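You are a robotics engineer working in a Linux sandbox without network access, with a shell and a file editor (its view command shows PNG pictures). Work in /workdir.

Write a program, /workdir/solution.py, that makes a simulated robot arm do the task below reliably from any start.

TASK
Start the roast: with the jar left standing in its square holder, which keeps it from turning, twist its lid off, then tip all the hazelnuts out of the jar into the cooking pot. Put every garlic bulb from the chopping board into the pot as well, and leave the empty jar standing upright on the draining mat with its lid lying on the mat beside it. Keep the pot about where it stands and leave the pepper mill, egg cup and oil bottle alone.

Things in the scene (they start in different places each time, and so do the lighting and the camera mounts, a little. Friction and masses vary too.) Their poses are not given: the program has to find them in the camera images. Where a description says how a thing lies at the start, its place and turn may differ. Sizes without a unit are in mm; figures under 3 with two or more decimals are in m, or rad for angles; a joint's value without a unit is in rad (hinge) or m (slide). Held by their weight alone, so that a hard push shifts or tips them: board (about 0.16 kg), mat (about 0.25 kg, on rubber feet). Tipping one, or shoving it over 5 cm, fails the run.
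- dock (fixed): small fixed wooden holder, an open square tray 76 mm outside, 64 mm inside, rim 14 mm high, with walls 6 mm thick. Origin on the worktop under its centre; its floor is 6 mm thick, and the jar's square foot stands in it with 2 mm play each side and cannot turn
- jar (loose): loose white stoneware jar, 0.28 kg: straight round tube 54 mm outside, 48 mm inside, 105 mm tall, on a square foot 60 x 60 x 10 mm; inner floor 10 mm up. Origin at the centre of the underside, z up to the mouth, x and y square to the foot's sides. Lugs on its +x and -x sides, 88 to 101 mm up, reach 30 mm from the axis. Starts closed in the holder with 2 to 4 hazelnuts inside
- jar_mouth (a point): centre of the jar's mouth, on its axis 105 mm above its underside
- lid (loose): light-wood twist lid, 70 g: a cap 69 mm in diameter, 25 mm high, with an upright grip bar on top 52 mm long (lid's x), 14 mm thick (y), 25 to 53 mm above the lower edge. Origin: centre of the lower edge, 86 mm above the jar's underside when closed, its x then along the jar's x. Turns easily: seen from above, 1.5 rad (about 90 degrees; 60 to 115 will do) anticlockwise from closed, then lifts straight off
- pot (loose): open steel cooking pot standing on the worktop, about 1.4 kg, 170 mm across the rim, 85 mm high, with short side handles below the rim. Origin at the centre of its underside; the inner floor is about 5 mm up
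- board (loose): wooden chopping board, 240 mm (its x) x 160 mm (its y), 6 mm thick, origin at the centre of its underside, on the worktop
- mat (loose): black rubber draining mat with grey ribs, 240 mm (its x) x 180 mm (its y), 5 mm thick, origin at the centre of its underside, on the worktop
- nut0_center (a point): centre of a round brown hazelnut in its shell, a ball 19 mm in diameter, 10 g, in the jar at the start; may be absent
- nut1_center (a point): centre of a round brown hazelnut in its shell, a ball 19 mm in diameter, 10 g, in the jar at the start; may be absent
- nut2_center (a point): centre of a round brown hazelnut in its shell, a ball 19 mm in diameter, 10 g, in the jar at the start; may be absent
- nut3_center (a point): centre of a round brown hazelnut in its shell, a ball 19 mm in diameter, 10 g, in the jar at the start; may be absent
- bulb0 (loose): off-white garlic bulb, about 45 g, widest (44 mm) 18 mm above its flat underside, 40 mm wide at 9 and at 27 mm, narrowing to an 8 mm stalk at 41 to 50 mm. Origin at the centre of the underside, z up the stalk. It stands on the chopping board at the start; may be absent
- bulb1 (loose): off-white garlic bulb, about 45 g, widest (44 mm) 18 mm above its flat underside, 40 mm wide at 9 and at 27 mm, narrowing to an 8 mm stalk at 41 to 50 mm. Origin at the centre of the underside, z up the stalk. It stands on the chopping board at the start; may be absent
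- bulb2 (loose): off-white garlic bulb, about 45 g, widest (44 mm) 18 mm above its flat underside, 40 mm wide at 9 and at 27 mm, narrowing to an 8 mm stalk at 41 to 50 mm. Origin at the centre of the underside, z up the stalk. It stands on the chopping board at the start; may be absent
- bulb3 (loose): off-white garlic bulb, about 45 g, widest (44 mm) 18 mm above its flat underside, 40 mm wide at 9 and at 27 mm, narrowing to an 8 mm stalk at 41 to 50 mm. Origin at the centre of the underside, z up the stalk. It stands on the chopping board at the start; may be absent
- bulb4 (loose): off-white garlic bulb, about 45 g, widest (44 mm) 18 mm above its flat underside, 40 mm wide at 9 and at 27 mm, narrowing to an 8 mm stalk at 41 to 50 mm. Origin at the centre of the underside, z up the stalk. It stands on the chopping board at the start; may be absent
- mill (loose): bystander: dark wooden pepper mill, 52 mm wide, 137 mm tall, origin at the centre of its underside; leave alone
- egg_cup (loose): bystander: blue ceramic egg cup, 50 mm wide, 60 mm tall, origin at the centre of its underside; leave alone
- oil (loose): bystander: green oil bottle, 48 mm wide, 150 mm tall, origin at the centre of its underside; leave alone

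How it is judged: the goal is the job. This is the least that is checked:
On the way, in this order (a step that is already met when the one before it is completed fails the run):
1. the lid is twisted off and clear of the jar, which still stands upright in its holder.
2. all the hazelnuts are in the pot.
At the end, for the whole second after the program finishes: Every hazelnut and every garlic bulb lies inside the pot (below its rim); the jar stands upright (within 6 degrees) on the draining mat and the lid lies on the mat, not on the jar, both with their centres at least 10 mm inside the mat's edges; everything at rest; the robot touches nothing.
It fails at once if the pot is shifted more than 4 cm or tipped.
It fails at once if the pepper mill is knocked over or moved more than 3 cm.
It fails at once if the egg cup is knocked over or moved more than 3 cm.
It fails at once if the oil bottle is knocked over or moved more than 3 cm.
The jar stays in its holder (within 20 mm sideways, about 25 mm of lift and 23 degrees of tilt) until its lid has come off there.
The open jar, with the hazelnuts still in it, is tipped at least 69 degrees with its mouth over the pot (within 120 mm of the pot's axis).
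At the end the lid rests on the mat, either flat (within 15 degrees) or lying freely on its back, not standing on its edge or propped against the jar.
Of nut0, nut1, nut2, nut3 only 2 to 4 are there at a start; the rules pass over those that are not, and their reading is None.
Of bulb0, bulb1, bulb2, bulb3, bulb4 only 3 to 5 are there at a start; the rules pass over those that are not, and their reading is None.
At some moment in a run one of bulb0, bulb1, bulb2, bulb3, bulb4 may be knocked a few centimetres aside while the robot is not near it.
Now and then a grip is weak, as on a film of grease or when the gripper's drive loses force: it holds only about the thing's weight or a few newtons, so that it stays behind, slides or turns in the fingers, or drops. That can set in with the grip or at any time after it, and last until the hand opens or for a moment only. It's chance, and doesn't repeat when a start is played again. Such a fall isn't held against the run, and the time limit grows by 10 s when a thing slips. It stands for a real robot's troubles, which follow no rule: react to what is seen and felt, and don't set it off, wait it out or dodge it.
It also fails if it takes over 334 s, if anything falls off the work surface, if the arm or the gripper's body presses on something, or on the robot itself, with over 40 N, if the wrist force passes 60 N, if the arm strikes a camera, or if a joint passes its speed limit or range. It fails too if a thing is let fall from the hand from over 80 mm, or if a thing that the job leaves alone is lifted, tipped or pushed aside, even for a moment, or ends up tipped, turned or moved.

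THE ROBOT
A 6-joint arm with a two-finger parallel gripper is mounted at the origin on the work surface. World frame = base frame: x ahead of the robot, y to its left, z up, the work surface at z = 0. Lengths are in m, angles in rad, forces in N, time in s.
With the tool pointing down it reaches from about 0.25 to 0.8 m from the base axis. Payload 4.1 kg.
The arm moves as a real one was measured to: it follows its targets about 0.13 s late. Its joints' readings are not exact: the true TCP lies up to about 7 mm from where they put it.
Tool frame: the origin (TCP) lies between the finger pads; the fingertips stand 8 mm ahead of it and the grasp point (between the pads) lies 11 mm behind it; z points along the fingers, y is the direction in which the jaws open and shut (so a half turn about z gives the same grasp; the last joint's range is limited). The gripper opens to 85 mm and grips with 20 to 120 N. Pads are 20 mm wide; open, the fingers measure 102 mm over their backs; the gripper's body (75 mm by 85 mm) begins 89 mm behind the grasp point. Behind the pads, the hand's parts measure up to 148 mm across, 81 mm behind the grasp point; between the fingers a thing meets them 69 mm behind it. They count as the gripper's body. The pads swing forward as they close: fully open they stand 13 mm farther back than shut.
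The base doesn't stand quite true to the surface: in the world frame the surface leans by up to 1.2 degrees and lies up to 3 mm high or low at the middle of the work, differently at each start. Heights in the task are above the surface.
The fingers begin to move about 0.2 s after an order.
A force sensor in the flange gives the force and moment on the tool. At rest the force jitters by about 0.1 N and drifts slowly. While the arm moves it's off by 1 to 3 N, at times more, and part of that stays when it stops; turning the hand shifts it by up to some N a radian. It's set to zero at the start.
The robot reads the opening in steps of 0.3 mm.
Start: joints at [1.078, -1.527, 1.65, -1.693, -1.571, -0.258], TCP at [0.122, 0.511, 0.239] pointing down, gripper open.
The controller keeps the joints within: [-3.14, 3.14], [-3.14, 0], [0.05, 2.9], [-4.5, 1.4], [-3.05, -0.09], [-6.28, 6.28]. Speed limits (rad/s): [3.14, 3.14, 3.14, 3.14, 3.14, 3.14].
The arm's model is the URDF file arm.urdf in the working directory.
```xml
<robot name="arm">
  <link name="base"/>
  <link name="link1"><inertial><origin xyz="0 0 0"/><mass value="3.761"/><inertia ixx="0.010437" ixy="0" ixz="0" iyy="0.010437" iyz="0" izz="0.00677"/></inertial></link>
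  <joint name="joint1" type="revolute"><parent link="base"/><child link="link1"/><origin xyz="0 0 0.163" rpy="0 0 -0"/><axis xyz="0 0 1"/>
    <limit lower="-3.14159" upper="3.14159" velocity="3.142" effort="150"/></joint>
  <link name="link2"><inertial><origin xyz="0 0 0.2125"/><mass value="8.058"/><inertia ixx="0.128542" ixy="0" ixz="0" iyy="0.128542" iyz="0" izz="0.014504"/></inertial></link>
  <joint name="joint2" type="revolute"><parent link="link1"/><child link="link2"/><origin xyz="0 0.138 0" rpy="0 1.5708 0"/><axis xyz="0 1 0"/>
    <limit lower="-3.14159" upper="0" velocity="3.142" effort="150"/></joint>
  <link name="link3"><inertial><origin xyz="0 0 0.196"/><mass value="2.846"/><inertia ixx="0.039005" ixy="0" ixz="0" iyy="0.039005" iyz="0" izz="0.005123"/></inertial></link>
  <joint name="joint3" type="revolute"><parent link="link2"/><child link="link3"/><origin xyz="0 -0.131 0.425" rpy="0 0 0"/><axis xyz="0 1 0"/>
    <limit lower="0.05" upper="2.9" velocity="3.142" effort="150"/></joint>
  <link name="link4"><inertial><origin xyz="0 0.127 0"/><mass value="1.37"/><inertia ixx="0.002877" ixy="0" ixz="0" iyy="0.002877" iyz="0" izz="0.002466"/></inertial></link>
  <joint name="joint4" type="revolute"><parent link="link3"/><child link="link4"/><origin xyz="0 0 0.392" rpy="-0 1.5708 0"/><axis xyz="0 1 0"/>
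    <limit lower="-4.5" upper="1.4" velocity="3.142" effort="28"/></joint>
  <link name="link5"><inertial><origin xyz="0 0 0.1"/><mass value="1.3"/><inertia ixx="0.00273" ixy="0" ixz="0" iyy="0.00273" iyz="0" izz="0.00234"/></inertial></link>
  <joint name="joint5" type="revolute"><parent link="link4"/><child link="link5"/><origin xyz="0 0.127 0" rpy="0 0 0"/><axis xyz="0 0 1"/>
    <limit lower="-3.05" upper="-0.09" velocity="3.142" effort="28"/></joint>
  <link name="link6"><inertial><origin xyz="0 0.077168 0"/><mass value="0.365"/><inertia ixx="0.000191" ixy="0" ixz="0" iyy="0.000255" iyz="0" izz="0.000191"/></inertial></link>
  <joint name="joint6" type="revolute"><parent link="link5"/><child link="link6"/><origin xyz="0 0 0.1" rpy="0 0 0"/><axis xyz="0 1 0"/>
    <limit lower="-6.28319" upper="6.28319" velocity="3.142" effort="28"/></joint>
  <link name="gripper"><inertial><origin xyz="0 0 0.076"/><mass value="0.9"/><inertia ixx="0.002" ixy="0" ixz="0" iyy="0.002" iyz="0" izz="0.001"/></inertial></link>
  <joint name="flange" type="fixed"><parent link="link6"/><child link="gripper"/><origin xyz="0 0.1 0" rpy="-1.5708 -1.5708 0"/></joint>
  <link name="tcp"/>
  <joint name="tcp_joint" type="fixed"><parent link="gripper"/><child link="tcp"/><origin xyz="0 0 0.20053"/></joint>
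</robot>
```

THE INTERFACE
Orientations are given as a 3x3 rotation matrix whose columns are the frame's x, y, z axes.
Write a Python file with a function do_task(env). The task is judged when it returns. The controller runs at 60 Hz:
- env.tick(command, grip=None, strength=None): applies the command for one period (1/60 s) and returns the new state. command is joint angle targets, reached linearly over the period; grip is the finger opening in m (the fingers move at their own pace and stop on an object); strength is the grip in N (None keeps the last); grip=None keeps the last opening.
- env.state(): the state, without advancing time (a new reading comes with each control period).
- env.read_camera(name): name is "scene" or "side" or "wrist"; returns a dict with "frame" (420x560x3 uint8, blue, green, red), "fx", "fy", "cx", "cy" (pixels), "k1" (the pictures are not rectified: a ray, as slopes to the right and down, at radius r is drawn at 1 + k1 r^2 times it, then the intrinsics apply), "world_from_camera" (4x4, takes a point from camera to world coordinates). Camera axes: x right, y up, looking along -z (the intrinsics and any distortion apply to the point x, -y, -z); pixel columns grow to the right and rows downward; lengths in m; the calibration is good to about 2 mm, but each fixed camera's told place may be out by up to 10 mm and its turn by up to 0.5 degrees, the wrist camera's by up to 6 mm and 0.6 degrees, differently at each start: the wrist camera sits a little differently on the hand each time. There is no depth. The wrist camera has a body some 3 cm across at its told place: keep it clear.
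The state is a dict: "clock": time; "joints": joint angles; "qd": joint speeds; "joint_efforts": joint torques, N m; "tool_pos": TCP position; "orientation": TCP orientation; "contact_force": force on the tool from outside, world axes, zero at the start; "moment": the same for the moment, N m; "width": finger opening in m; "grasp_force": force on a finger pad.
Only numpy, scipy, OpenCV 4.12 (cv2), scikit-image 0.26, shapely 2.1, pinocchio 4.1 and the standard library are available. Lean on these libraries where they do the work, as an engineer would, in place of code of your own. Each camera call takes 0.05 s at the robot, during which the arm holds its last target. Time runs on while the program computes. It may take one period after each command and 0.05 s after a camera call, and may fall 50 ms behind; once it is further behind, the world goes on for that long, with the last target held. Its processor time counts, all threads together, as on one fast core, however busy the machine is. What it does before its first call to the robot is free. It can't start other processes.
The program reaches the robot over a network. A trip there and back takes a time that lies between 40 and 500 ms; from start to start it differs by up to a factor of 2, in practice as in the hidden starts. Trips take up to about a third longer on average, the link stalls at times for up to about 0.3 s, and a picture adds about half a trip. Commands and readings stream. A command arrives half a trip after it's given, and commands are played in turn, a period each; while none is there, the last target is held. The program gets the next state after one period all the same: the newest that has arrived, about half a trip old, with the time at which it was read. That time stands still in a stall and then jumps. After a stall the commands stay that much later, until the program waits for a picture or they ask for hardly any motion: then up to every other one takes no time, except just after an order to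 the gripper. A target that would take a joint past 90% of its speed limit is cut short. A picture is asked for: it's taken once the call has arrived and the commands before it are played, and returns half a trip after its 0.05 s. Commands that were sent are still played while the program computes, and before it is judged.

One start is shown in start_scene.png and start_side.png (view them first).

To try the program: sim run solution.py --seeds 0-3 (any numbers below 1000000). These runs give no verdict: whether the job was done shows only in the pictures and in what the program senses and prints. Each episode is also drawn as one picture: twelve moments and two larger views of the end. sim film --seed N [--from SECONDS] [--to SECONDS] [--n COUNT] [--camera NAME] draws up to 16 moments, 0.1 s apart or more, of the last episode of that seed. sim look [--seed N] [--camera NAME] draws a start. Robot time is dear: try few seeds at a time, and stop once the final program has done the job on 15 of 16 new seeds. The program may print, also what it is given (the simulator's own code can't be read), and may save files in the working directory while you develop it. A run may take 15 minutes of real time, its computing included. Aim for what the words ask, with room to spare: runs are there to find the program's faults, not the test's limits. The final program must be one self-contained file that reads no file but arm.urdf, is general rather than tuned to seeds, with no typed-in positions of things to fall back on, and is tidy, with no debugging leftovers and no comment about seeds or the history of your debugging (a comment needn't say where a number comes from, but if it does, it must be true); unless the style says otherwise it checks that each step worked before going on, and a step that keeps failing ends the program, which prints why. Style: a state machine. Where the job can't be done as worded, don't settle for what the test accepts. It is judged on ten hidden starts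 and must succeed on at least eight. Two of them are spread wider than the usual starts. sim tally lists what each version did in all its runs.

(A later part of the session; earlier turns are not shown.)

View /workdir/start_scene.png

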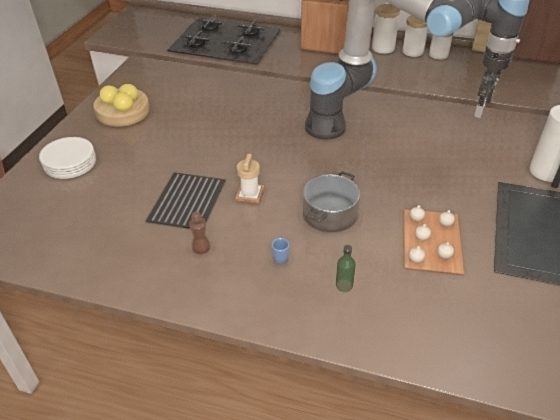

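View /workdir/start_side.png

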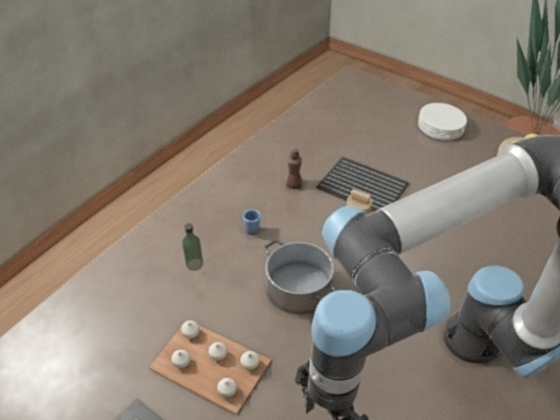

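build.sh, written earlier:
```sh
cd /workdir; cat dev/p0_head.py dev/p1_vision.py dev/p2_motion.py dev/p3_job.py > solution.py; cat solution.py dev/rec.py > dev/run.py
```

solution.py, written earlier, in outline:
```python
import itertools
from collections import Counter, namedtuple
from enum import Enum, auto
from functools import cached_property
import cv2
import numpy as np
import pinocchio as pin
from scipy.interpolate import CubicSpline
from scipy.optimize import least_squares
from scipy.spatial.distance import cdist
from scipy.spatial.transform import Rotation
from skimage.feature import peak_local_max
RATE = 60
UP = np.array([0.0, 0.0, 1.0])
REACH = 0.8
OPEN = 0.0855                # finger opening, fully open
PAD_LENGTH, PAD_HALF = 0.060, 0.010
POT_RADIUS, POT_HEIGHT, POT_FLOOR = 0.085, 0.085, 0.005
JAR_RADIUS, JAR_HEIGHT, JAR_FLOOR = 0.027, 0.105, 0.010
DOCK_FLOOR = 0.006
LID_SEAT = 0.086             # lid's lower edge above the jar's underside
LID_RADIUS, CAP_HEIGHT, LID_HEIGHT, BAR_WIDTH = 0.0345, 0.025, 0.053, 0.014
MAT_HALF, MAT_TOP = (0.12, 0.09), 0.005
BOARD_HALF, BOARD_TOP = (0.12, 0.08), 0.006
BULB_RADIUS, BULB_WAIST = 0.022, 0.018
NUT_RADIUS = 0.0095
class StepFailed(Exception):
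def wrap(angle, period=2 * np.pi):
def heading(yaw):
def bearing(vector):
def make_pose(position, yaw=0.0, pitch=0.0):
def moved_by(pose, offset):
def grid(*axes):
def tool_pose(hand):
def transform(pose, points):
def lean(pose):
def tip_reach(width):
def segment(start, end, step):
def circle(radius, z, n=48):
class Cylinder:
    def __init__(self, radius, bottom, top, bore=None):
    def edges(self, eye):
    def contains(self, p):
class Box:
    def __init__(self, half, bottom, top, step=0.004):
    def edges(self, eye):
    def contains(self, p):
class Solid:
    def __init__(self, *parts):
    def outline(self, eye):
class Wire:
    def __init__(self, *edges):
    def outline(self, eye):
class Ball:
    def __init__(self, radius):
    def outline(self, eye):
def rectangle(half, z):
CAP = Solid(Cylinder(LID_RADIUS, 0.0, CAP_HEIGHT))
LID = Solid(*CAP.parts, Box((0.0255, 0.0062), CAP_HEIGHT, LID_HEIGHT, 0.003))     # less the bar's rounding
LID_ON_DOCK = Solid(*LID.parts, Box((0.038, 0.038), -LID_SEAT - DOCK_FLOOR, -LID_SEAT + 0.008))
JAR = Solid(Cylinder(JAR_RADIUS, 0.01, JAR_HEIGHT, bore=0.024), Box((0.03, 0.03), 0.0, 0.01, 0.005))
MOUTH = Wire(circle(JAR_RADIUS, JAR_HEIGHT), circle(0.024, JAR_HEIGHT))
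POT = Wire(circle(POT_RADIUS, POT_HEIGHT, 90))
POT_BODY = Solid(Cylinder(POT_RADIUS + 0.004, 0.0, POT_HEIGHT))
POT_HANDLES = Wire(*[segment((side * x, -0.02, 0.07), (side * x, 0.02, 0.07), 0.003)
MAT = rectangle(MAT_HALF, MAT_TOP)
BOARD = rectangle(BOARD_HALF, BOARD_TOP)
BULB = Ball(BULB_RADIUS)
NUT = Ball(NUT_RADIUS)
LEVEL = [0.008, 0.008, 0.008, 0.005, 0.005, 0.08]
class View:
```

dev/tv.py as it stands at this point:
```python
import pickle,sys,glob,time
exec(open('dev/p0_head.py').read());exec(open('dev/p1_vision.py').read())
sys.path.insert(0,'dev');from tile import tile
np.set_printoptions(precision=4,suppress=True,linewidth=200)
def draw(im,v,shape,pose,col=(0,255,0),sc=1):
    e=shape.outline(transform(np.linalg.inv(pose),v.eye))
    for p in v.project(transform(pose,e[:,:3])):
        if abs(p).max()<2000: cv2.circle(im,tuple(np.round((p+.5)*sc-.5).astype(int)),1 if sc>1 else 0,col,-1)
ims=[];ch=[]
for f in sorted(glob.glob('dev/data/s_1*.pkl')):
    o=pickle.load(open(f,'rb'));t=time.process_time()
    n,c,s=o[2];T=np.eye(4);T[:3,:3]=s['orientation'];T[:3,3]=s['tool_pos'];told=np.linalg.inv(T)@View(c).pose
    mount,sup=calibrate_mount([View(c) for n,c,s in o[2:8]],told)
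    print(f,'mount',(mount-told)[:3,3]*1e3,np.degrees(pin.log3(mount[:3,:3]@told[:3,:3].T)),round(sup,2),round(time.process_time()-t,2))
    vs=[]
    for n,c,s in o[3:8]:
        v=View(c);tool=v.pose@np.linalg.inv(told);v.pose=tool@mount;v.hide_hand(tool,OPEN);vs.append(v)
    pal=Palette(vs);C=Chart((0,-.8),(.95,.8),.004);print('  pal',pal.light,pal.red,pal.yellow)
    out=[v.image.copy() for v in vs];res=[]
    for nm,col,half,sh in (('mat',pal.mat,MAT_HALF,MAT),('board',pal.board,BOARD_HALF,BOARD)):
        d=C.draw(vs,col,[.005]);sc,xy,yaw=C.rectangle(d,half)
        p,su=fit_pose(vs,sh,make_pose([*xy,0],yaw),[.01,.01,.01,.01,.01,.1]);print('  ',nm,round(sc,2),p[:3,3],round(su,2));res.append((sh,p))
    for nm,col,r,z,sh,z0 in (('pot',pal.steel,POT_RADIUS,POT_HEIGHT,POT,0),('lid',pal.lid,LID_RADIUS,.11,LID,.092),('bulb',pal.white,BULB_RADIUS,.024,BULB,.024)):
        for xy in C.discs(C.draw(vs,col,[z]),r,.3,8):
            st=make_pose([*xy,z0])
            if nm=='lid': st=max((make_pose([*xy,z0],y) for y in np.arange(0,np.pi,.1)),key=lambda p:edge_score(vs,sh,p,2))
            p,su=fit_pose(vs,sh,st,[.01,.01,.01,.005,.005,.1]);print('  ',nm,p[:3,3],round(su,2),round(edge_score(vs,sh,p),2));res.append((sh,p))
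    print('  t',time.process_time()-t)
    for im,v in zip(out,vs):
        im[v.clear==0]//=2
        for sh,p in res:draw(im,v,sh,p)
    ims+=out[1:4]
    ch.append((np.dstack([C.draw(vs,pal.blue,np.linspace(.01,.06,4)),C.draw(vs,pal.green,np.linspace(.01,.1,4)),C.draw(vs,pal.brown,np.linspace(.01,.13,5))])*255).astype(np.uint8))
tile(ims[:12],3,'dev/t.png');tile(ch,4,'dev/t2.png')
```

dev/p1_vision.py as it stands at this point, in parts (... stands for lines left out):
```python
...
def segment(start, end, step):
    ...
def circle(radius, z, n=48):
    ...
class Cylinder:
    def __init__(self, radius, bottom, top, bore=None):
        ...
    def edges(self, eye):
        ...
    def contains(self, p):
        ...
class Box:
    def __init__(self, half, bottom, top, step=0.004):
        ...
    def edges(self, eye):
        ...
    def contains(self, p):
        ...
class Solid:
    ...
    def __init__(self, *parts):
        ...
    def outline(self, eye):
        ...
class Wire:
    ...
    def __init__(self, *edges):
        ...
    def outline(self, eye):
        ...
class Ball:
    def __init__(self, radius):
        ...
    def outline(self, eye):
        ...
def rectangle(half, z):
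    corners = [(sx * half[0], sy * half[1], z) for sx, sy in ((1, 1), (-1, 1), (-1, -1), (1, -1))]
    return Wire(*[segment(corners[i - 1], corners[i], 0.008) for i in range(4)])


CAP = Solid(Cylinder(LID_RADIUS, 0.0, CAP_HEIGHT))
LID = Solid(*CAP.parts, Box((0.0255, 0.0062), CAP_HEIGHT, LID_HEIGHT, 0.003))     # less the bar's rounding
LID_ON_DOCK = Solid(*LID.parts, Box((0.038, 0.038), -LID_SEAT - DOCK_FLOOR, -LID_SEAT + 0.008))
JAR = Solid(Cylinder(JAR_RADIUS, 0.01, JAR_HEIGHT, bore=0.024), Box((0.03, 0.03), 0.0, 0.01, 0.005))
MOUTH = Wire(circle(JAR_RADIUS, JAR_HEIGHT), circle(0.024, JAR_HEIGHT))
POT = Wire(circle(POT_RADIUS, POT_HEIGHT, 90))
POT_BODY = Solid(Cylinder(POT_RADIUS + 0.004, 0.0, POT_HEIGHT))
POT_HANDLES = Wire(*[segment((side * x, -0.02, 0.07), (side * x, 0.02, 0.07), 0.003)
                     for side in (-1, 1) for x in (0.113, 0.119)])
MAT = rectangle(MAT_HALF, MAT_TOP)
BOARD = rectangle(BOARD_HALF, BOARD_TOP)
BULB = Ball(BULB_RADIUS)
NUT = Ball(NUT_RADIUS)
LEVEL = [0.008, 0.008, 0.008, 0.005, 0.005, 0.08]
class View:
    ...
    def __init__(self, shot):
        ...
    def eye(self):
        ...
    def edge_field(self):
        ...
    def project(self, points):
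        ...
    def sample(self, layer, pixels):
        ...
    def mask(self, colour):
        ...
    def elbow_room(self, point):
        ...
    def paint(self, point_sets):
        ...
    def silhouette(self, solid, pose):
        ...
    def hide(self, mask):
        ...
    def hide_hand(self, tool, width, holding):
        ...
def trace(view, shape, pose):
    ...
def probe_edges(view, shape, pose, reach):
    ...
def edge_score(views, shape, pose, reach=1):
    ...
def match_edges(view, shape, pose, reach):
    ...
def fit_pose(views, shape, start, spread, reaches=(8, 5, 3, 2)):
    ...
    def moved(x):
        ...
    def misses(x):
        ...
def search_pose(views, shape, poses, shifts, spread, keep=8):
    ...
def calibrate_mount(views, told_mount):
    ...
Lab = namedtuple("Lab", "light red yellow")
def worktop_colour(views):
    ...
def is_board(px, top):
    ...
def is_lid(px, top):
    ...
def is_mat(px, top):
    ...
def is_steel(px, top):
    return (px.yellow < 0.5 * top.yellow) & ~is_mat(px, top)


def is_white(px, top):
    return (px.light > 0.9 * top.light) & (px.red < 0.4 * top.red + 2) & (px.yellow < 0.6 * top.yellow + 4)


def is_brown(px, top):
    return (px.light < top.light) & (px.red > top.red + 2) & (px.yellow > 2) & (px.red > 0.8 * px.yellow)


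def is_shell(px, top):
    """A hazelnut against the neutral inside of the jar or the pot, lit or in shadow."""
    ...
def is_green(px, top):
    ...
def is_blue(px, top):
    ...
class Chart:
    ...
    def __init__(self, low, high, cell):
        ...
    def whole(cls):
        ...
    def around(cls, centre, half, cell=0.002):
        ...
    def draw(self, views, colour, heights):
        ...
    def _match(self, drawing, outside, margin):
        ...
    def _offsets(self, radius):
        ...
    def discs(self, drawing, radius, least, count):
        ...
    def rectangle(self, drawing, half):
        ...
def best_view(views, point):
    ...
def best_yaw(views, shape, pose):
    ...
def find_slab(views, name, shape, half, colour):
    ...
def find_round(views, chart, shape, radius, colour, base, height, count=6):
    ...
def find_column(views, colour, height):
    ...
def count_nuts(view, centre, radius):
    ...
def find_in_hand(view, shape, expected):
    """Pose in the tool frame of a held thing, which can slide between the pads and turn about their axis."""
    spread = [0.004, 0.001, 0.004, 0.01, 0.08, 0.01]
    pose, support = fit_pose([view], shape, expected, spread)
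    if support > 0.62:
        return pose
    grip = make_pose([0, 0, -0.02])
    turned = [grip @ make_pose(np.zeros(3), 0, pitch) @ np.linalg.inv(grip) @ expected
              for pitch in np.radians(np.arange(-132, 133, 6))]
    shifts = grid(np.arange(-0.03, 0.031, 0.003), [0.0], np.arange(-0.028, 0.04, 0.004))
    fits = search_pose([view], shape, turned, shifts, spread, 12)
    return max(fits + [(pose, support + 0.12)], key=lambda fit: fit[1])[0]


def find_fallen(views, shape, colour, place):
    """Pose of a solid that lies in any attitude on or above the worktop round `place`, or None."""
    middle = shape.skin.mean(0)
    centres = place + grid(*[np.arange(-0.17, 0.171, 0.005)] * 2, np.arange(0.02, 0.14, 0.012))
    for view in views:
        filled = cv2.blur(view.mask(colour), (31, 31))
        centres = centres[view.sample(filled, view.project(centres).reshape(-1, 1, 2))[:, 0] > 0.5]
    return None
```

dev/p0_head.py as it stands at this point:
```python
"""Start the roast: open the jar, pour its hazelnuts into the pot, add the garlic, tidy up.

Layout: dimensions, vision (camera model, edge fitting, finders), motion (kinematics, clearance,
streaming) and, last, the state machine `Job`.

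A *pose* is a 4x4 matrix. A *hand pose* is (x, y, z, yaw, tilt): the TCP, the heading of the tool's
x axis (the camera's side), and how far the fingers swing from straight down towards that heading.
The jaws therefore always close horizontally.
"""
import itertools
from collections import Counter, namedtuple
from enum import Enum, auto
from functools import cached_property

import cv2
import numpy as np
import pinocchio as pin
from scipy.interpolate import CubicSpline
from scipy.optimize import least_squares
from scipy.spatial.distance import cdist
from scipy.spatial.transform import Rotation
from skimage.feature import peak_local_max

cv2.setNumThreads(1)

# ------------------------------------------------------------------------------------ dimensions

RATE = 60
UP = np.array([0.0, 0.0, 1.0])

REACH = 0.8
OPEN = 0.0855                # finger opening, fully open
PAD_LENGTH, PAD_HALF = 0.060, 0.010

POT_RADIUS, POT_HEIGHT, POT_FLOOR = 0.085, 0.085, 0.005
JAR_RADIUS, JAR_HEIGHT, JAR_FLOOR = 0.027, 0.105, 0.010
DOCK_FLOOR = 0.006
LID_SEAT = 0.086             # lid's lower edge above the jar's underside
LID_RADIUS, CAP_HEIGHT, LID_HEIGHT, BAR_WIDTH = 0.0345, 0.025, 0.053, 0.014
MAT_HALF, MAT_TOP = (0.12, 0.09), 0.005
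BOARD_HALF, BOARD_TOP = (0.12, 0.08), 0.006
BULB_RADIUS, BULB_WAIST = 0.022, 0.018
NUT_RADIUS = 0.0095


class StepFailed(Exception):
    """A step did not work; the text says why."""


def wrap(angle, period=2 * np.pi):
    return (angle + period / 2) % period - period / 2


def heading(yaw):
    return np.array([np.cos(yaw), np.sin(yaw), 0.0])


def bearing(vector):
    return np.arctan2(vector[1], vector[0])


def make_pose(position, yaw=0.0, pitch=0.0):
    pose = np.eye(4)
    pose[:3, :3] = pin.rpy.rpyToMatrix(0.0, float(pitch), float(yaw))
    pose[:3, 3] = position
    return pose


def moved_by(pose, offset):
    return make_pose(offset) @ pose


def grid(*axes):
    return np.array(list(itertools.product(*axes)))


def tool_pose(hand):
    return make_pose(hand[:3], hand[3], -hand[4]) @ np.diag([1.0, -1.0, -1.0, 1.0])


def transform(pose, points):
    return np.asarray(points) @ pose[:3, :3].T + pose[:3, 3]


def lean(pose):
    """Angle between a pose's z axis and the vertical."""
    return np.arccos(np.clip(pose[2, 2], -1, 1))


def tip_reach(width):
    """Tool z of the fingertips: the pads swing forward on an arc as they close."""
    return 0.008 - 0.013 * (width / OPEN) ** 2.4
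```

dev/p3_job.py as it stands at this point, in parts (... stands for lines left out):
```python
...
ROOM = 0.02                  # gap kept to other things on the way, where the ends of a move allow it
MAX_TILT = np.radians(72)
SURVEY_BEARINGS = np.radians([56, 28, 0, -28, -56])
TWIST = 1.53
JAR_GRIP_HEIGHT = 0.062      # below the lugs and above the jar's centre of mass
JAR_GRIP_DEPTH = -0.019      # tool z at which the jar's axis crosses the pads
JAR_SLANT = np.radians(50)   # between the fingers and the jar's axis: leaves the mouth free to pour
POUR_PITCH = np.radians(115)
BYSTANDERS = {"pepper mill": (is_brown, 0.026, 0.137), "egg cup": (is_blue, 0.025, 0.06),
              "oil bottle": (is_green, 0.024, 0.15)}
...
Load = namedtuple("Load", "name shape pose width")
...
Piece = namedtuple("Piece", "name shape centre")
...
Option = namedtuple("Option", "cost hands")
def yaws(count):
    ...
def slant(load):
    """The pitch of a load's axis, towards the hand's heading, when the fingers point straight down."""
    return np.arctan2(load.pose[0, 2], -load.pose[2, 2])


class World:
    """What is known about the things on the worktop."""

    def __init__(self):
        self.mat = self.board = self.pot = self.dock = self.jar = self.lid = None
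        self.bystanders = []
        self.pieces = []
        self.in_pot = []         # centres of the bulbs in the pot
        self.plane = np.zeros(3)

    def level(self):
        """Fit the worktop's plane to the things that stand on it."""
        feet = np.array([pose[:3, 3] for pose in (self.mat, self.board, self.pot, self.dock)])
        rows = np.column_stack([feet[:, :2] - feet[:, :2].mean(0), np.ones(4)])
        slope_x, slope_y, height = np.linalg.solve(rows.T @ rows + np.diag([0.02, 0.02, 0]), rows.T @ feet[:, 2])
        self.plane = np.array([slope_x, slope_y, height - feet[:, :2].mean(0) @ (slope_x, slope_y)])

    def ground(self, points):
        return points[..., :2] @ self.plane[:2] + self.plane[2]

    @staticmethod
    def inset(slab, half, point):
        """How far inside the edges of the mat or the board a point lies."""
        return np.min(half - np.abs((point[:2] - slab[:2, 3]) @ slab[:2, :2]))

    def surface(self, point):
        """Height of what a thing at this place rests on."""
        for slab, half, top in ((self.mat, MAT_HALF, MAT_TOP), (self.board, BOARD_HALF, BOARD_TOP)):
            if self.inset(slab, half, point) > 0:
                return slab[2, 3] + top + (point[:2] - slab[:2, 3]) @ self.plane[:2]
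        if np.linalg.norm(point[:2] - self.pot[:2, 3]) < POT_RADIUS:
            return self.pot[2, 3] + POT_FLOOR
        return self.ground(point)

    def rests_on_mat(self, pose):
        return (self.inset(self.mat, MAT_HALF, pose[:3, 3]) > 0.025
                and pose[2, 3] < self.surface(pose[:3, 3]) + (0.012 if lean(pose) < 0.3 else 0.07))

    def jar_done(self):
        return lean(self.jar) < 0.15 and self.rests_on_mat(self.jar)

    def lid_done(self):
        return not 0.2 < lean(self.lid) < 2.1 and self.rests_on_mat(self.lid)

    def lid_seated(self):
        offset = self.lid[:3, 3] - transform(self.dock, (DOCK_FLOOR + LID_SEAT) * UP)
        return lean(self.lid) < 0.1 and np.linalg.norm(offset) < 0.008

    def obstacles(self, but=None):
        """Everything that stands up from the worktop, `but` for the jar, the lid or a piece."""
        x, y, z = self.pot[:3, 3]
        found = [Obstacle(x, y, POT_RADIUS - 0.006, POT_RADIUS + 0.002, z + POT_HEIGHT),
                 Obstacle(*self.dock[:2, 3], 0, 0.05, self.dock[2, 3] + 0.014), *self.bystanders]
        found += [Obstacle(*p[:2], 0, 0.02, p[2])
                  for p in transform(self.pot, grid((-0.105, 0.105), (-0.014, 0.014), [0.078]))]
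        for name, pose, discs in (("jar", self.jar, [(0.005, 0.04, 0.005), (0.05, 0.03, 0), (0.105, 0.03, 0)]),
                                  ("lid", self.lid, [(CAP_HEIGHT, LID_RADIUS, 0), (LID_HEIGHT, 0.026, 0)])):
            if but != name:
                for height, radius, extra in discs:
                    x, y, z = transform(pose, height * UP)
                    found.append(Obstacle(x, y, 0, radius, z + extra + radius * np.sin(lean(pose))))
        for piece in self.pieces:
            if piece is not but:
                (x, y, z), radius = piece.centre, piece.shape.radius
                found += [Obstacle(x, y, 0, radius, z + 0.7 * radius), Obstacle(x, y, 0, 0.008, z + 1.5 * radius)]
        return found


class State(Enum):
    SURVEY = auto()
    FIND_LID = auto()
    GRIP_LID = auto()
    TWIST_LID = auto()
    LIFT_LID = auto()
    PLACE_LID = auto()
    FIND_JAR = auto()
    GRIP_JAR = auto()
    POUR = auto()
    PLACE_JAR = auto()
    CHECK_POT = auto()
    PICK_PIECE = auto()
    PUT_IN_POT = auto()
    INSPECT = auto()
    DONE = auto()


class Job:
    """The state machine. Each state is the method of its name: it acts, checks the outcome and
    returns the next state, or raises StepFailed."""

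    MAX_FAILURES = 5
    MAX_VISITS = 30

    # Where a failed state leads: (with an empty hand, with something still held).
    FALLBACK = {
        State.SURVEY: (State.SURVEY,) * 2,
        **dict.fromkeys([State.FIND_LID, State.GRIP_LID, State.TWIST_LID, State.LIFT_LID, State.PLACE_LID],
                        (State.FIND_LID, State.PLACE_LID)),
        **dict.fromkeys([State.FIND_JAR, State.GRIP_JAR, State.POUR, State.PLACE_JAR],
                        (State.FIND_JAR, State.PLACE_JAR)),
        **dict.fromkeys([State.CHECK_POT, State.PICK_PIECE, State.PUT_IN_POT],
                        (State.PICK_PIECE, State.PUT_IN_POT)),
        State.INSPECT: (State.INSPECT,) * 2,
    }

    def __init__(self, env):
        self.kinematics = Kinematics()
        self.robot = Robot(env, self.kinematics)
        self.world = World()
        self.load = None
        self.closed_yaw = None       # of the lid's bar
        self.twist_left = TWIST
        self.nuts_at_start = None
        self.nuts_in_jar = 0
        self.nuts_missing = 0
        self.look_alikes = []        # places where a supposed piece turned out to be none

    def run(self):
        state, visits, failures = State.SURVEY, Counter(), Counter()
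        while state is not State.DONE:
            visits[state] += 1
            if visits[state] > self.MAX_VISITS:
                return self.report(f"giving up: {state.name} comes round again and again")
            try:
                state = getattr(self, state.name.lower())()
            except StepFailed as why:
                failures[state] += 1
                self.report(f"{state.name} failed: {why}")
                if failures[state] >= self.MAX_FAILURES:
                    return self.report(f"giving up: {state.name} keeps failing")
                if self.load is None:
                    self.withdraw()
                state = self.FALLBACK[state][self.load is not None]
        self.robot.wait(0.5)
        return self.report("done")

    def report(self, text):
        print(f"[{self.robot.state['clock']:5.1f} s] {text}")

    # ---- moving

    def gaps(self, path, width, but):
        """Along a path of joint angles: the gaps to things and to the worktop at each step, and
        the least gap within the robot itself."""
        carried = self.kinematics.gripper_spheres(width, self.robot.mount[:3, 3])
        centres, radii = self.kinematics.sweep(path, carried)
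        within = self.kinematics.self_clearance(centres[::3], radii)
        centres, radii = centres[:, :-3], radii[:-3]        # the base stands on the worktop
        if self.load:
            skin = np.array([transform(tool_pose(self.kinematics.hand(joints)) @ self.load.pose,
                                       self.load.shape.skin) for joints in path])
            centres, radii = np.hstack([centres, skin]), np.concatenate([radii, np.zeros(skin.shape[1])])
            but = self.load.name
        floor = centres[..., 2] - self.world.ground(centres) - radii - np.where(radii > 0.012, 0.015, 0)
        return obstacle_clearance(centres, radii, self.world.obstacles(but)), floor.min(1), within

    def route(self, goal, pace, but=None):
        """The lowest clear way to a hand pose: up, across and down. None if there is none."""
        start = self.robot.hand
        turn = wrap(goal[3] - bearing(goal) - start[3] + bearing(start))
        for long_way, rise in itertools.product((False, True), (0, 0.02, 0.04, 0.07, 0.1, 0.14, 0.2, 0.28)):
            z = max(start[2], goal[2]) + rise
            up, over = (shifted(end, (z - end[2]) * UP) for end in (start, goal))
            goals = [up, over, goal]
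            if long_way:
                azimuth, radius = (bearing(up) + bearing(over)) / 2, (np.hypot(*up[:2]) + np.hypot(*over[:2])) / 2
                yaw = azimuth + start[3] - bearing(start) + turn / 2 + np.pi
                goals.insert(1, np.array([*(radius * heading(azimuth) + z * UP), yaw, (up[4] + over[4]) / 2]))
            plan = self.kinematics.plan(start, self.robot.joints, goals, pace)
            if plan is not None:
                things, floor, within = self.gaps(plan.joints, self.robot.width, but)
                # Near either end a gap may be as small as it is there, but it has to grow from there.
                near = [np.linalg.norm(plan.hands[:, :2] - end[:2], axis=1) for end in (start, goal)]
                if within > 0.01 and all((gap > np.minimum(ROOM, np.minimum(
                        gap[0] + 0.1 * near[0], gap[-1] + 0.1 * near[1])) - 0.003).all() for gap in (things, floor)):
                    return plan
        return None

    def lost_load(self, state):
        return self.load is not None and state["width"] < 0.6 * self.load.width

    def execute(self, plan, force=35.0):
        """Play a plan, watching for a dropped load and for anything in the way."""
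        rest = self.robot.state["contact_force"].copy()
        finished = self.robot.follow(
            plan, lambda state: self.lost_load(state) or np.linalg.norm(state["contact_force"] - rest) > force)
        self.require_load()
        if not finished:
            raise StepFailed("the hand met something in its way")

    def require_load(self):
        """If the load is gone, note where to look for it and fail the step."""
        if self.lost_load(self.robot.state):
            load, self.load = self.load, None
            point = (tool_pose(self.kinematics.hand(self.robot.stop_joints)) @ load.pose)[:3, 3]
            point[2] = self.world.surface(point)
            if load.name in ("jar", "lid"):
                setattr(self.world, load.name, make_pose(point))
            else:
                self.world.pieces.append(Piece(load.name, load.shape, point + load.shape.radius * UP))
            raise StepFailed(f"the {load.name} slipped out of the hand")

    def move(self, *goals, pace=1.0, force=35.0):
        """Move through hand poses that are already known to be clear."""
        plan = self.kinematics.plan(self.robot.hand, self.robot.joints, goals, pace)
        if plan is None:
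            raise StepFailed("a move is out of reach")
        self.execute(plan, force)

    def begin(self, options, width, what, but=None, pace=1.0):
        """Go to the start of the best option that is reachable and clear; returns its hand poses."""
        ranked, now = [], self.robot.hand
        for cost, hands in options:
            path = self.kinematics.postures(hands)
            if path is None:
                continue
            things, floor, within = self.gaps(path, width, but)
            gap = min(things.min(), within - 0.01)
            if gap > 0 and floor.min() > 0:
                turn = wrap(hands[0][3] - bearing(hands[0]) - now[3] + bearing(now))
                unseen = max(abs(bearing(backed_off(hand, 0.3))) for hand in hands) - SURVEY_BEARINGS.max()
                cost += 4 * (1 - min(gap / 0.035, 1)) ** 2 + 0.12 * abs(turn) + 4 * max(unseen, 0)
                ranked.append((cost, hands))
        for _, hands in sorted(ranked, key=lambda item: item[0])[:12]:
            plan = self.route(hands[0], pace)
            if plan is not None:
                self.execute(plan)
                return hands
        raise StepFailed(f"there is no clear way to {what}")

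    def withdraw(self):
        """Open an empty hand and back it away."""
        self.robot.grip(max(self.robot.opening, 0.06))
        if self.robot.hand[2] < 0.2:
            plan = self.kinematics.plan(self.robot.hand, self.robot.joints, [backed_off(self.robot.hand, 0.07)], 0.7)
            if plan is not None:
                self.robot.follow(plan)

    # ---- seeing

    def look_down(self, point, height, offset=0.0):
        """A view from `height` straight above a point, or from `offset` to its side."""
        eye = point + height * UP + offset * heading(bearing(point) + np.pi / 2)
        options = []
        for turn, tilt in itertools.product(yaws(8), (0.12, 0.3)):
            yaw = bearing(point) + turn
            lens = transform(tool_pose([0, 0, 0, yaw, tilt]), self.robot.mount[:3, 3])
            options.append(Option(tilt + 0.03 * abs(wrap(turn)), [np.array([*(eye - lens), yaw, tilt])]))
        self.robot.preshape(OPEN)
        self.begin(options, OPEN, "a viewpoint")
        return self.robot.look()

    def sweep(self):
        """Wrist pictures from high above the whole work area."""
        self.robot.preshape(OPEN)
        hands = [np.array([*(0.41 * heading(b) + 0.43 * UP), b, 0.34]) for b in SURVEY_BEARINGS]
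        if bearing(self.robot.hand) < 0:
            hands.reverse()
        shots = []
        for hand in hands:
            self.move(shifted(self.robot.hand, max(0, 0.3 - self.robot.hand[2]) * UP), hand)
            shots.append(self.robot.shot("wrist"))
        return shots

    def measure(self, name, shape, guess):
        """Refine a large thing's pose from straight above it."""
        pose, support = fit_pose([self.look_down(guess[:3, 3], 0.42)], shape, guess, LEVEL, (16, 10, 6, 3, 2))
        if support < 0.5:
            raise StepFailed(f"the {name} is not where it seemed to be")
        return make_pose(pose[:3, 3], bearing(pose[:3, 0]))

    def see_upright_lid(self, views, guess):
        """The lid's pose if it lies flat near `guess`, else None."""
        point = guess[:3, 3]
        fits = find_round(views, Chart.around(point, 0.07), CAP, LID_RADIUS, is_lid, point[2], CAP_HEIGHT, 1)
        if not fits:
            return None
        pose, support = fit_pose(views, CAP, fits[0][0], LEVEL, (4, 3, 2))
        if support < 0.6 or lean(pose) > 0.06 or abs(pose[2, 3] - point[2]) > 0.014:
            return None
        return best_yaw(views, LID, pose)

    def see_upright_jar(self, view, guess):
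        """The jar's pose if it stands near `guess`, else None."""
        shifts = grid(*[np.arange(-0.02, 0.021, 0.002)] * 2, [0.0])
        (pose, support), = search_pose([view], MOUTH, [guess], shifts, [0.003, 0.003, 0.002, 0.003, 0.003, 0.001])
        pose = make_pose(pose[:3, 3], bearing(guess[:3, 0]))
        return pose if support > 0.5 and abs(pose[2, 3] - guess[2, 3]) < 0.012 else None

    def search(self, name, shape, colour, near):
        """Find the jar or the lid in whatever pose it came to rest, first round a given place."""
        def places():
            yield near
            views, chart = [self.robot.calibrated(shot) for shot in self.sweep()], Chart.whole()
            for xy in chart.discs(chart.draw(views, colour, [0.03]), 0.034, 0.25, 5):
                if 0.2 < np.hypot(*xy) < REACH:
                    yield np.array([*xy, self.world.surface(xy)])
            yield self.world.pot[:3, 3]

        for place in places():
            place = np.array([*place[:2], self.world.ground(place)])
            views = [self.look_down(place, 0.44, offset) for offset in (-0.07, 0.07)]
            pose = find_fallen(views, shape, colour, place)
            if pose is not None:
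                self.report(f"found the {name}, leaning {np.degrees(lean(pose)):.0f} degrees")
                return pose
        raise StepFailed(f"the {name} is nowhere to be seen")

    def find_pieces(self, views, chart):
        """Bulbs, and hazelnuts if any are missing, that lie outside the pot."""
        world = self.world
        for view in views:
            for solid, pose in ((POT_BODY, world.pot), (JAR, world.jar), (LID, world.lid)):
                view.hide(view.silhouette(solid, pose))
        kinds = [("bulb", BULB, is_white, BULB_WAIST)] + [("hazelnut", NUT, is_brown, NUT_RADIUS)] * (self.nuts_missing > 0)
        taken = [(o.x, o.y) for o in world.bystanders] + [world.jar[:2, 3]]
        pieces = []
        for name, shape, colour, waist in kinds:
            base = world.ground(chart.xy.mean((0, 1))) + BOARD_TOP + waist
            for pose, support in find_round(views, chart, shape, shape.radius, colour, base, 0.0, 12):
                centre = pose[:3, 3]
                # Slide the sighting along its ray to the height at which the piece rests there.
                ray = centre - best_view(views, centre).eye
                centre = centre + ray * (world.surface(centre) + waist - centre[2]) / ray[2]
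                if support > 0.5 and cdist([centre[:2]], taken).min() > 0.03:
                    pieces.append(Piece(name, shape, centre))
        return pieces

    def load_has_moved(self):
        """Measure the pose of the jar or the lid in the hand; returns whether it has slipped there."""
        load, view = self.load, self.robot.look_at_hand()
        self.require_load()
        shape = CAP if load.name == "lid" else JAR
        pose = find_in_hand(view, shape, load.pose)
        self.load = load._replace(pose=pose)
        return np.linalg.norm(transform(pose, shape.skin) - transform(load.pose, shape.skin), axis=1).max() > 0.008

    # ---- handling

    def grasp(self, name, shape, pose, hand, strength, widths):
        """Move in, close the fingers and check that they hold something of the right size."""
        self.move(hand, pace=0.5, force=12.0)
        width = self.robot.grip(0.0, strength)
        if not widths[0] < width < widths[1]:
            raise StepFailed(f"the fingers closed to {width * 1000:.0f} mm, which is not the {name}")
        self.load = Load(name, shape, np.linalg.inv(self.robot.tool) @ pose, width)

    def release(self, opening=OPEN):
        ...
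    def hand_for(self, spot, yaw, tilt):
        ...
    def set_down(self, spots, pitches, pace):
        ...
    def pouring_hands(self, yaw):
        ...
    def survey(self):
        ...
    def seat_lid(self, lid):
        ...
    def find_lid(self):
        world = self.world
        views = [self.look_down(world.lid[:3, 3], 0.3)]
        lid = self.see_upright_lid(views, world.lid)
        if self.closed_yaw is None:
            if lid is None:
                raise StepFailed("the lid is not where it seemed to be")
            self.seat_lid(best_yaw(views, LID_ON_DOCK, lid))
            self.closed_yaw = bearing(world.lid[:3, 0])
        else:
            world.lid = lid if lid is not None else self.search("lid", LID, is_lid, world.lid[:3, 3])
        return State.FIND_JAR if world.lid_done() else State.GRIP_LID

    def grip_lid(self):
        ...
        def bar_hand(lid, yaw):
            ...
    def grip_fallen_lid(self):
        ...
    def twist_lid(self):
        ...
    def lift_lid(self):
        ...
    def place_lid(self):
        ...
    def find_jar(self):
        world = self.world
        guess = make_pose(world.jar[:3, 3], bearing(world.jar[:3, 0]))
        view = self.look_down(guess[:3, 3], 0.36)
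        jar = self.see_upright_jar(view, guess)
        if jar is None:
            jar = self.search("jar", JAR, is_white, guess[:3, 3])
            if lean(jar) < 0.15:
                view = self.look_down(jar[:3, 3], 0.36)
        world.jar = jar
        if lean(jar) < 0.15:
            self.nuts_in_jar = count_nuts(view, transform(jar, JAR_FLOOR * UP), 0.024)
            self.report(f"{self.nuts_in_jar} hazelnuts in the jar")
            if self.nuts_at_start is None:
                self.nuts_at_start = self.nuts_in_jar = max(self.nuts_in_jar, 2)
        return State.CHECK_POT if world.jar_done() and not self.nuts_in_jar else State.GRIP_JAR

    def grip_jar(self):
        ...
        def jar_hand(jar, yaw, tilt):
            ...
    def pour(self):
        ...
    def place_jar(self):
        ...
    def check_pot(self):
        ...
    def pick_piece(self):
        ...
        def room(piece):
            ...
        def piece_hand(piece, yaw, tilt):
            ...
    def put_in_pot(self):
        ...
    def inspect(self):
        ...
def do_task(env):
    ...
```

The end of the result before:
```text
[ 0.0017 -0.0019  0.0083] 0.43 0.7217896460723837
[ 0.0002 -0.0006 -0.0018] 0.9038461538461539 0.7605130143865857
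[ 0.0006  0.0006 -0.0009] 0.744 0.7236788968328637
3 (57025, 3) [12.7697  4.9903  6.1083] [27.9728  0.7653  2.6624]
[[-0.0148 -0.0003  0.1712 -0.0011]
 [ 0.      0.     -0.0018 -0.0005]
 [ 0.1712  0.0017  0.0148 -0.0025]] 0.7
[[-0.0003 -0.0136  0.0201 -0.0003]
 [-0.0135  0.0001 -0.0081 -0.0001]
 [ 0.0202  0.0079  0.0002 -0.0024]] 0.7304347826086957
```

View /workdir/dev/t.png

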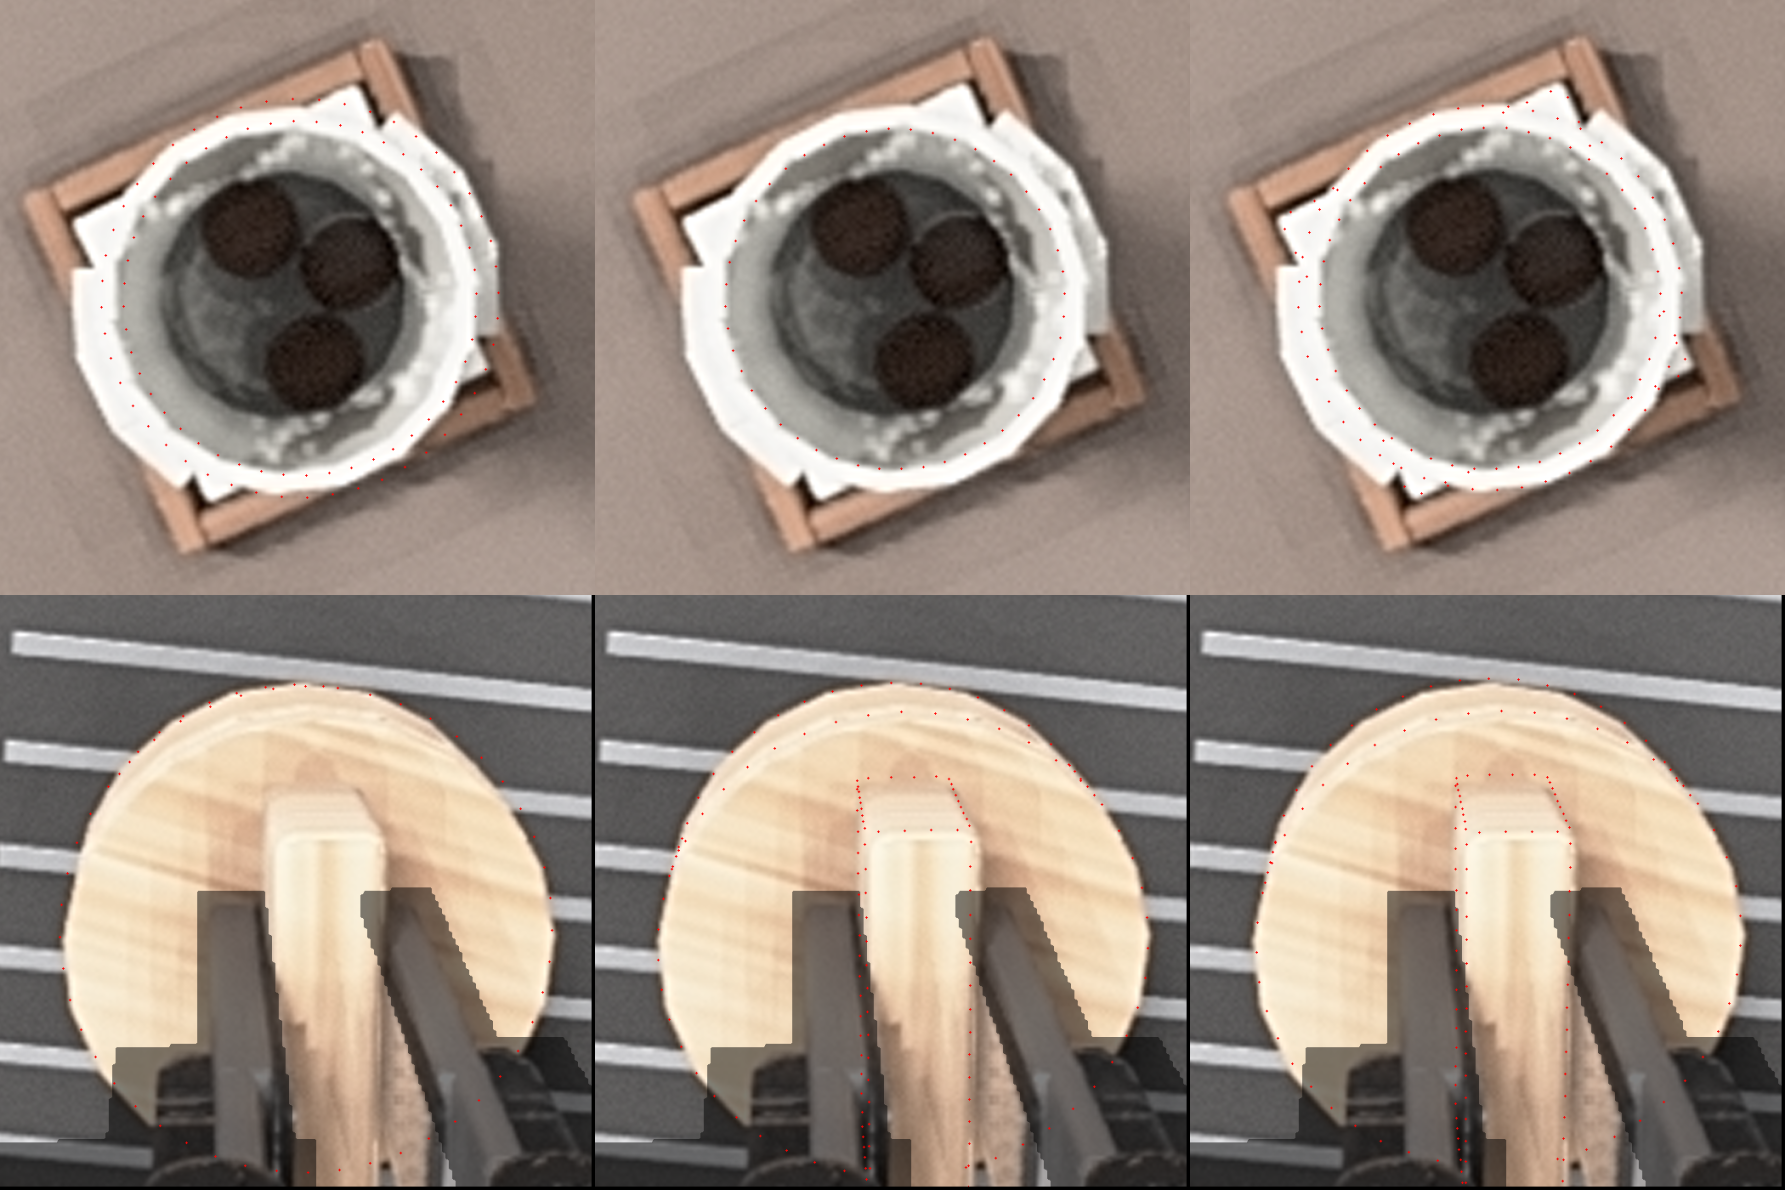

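```bash
cd /workdir; python - <<'E'
s=open('dev/p1_vision.py').read()
s=s.replace("MOUTH = Wire(circle(JAR_RADIUS, JAR_HEIGHT), circle(0.024, JAR_HEIGHT))","MOUTH = Wire(circle(JAR_BORE, JAR_HEIGHT))").replace("bore=0.024","bore=JAR_BORE")
s=s.replace("pose, support = fit_pose([view], shape, expected, spread)\n","pose, support = fit_pose([view], shape, expected, spread, (5, 3, 2))\n")
s=s.replace("def is_brown(",'''def is_glaze(px, top):
    """The jar, whose glossy side is often in shadow."""
    return (px.light > 0.65 * top.light) & (px.red < 0.4 * top.red + 1.5) & (px.yellow < 0.6 * top.yellow + 2)


def is_brown(''')
a=s.index("def find_fallen")
s=s[:a]+'''def find_fallen(views, shape, colour, place, bases):
    """Pose of a solid that rests, in any attitude, round `place` at one of the heights `bases`; or None."""
    middle = shape.skin.mean(0)
    masks = [view.mask(colour) for view in views]

    def merit(fit):
        pose, support = fit
        inside = [view.silhouette(shape, pose) * view.clear for view in views]
        cover = sum((mask * area).sum() for mask, area in zip(masks, inside)) / (np.sum(inside) + 500)
        return support * min(1.0, cover / 0.8)

    chart, best = Chart.around(place, 0.17, 0.004), (0.0, None)
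    for leans in ((0, 90), (20, 45, 70, 110, 135, 180)):      # the likely attitudes first
        for base in bases:
            filled = cv2.blur(chart.draw(views, colour, [base + 0.035]), (9, 9))
            shifts = np.column_stack([chart.xy[filled > 0.6], np.zeros((filled > 0.6).sum())])
            shifts = shifts[np.argsort(np.linalg.norm(shifts[:, :2] - place[:2], axis=1))[:2000]]
            poses = []
            for pitch, yaw, spin in itertools.product(np.radians(leans), np.radians(np.arange(0, 360, 12)), (0, 1)):
                pose = make_pose(np.zeros(3), yaw, pitch) @ make_pose(np.zeros(3), spin * np.pi / 2)
                if not (spin and shape is JAR) and not (pitch == 0 and (spin or yaw >= np.pi)):
                    centre, bottom = transform(pose, middle), transform(pose, shape.skin)[:, 2].min()
                    poses.append(moved_by(pose, [-centre[0], -centre[1], base - bottom]))
            if len(shifts):
                fits = search_pose(views, shape, poses, shifts, [0.004, 0.004, 0.006, 0.1, 0.1, 0.1], 10)
                best = max([best] + [(merit(fit), fit[0]) for fit in fits], key=lambda item: item[0])
        if best[0] > 0.55:
            break
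    return best[1] if best[0] > 0.4 else None


'''
open('dev/p1_vision.py','w').write(s)
s=open('dev/p0_head.py').read()
s=s.replace("JAR_RADIUS, JAR_HEIGHT, JAR_FLOOR = 0.027, 0.105, 0.010","JAR_RADIUS, JAR_BORE, JAR_HEIGHT, JAR_FLOOR = 0.027, 0.024, 0.105, 0.010")
open('dev/p0_head.py','w').write(s)
s=open('dev/p3_job.py').read()
s=s.replace("""            pose = find_fallen(views, shape, colour, place)
""","""            bases = [place[2] + 0.003]
            if name == "lid" and np.linalg.norm(place[:2] - self.world.jar[:2, 3]) < 0.1:
                bases.append(self.world.jar[2, 3] + 0.092)
            pose = find_fallen(views, shape, colour, place, bases)
""").replace('self.search("jar", JAR, is_white','self.search("jar", JAR, is_glaze').replace("transform(jar, JAR_FLOOR * UP), 0.024)","transform(jar, JAR_FLOOR * UP), JAR_BORE)")
a=s.index('        shape = CAP if load.name == "lid"');b=s.index("    # ---- handling")
s=s[:a]+'''        pose = find_in_hand(view, load.shape, load.pose)
        moves = transform(pose, load.shape.skin) - transform(load.pose, load.shape.skin)
        if np.linalg.norm(moves, axis=1).max() < 0.007:
            return False
        self.load = load._replace(pose=pose)
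        return True

'''+s[b:]
s=s.replace("""        self.load = Load(name, shape, np.linalg.inv(self.robot.tool) @ pose, width)
""","""        # The pads square the thing up: its axis comes to lie midway between them.
        pose = np.linalg.inv(self.robot.tool) @ pose
        middle = transform(pose, shape.skin.mean(0))
        squared = np.eye(4)
        squared[:3, :3] = Rotation.align_vectors(pose[:3, 2] * (1, 0, 1), pose[:3, 2])[0].as_matrix()
        self.load = Load(name, shape, make_pose(middle * (1, 0, 1)) @ squared @ moved_by(pose, -middle), width)
""")
s=s.replace("views = [self.look_down(world.lid[:3, 3], 0.3)]","views = [self.look_down(world.lid[:3, 3], 0.3, 0.07)]")
s=s.replace("[0.003, 0.003, 0.002, 0.003, 0.003, 0.001])\n        pose = make_pose(pose[:3, 3], bearing(guess[:3, 0]))\n        return pose if support > 0.5","[0.003, 0.003, 0.002, 0.003, 0.003, 0.001])\n        pose = make_pose(pose[:3, 3], bearing(guess[:3, 0]))\n        return pose if support > 0.6")
open('dev/p3_job.py','w').write(s)
E
sh dev/build.sh; python -c "import solution" && sim run dev/run.py --seeds 0
```

```text
seed 0: ran (21.9 s, 1.72 s of it while the program computed)
  peaks (forces smoothed over 0.04 s; joint_speed as a share of its limit): {'wrist_N': 2.26, 'joint_speed': 0.39}
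  printed:
    [ 18.9 s] FIND_LID failed: the lid is not where it seemed to be
    [ 19.3 s] FIND_LID failed: the lid is not where it seemed to be
    [ 19.7 s] FIND_LID failed: the lid is not where it seemed to be
    [ 20.1 s] FIND_LID failed: the lid is not where it seemed to be
    [ 20.5 s] FIND_LID failed: the lid is not where it seemed to be
    [ 20.5 s] giving up: FIND_LID keeps failing
    tag 785750 survey@0 find_lid@17 find_lid@19 find_lid@19 find_lid@20 find_lid@20
seed 0 drawn, picture: /workdir/pics/film_20_0.png
1 run
```

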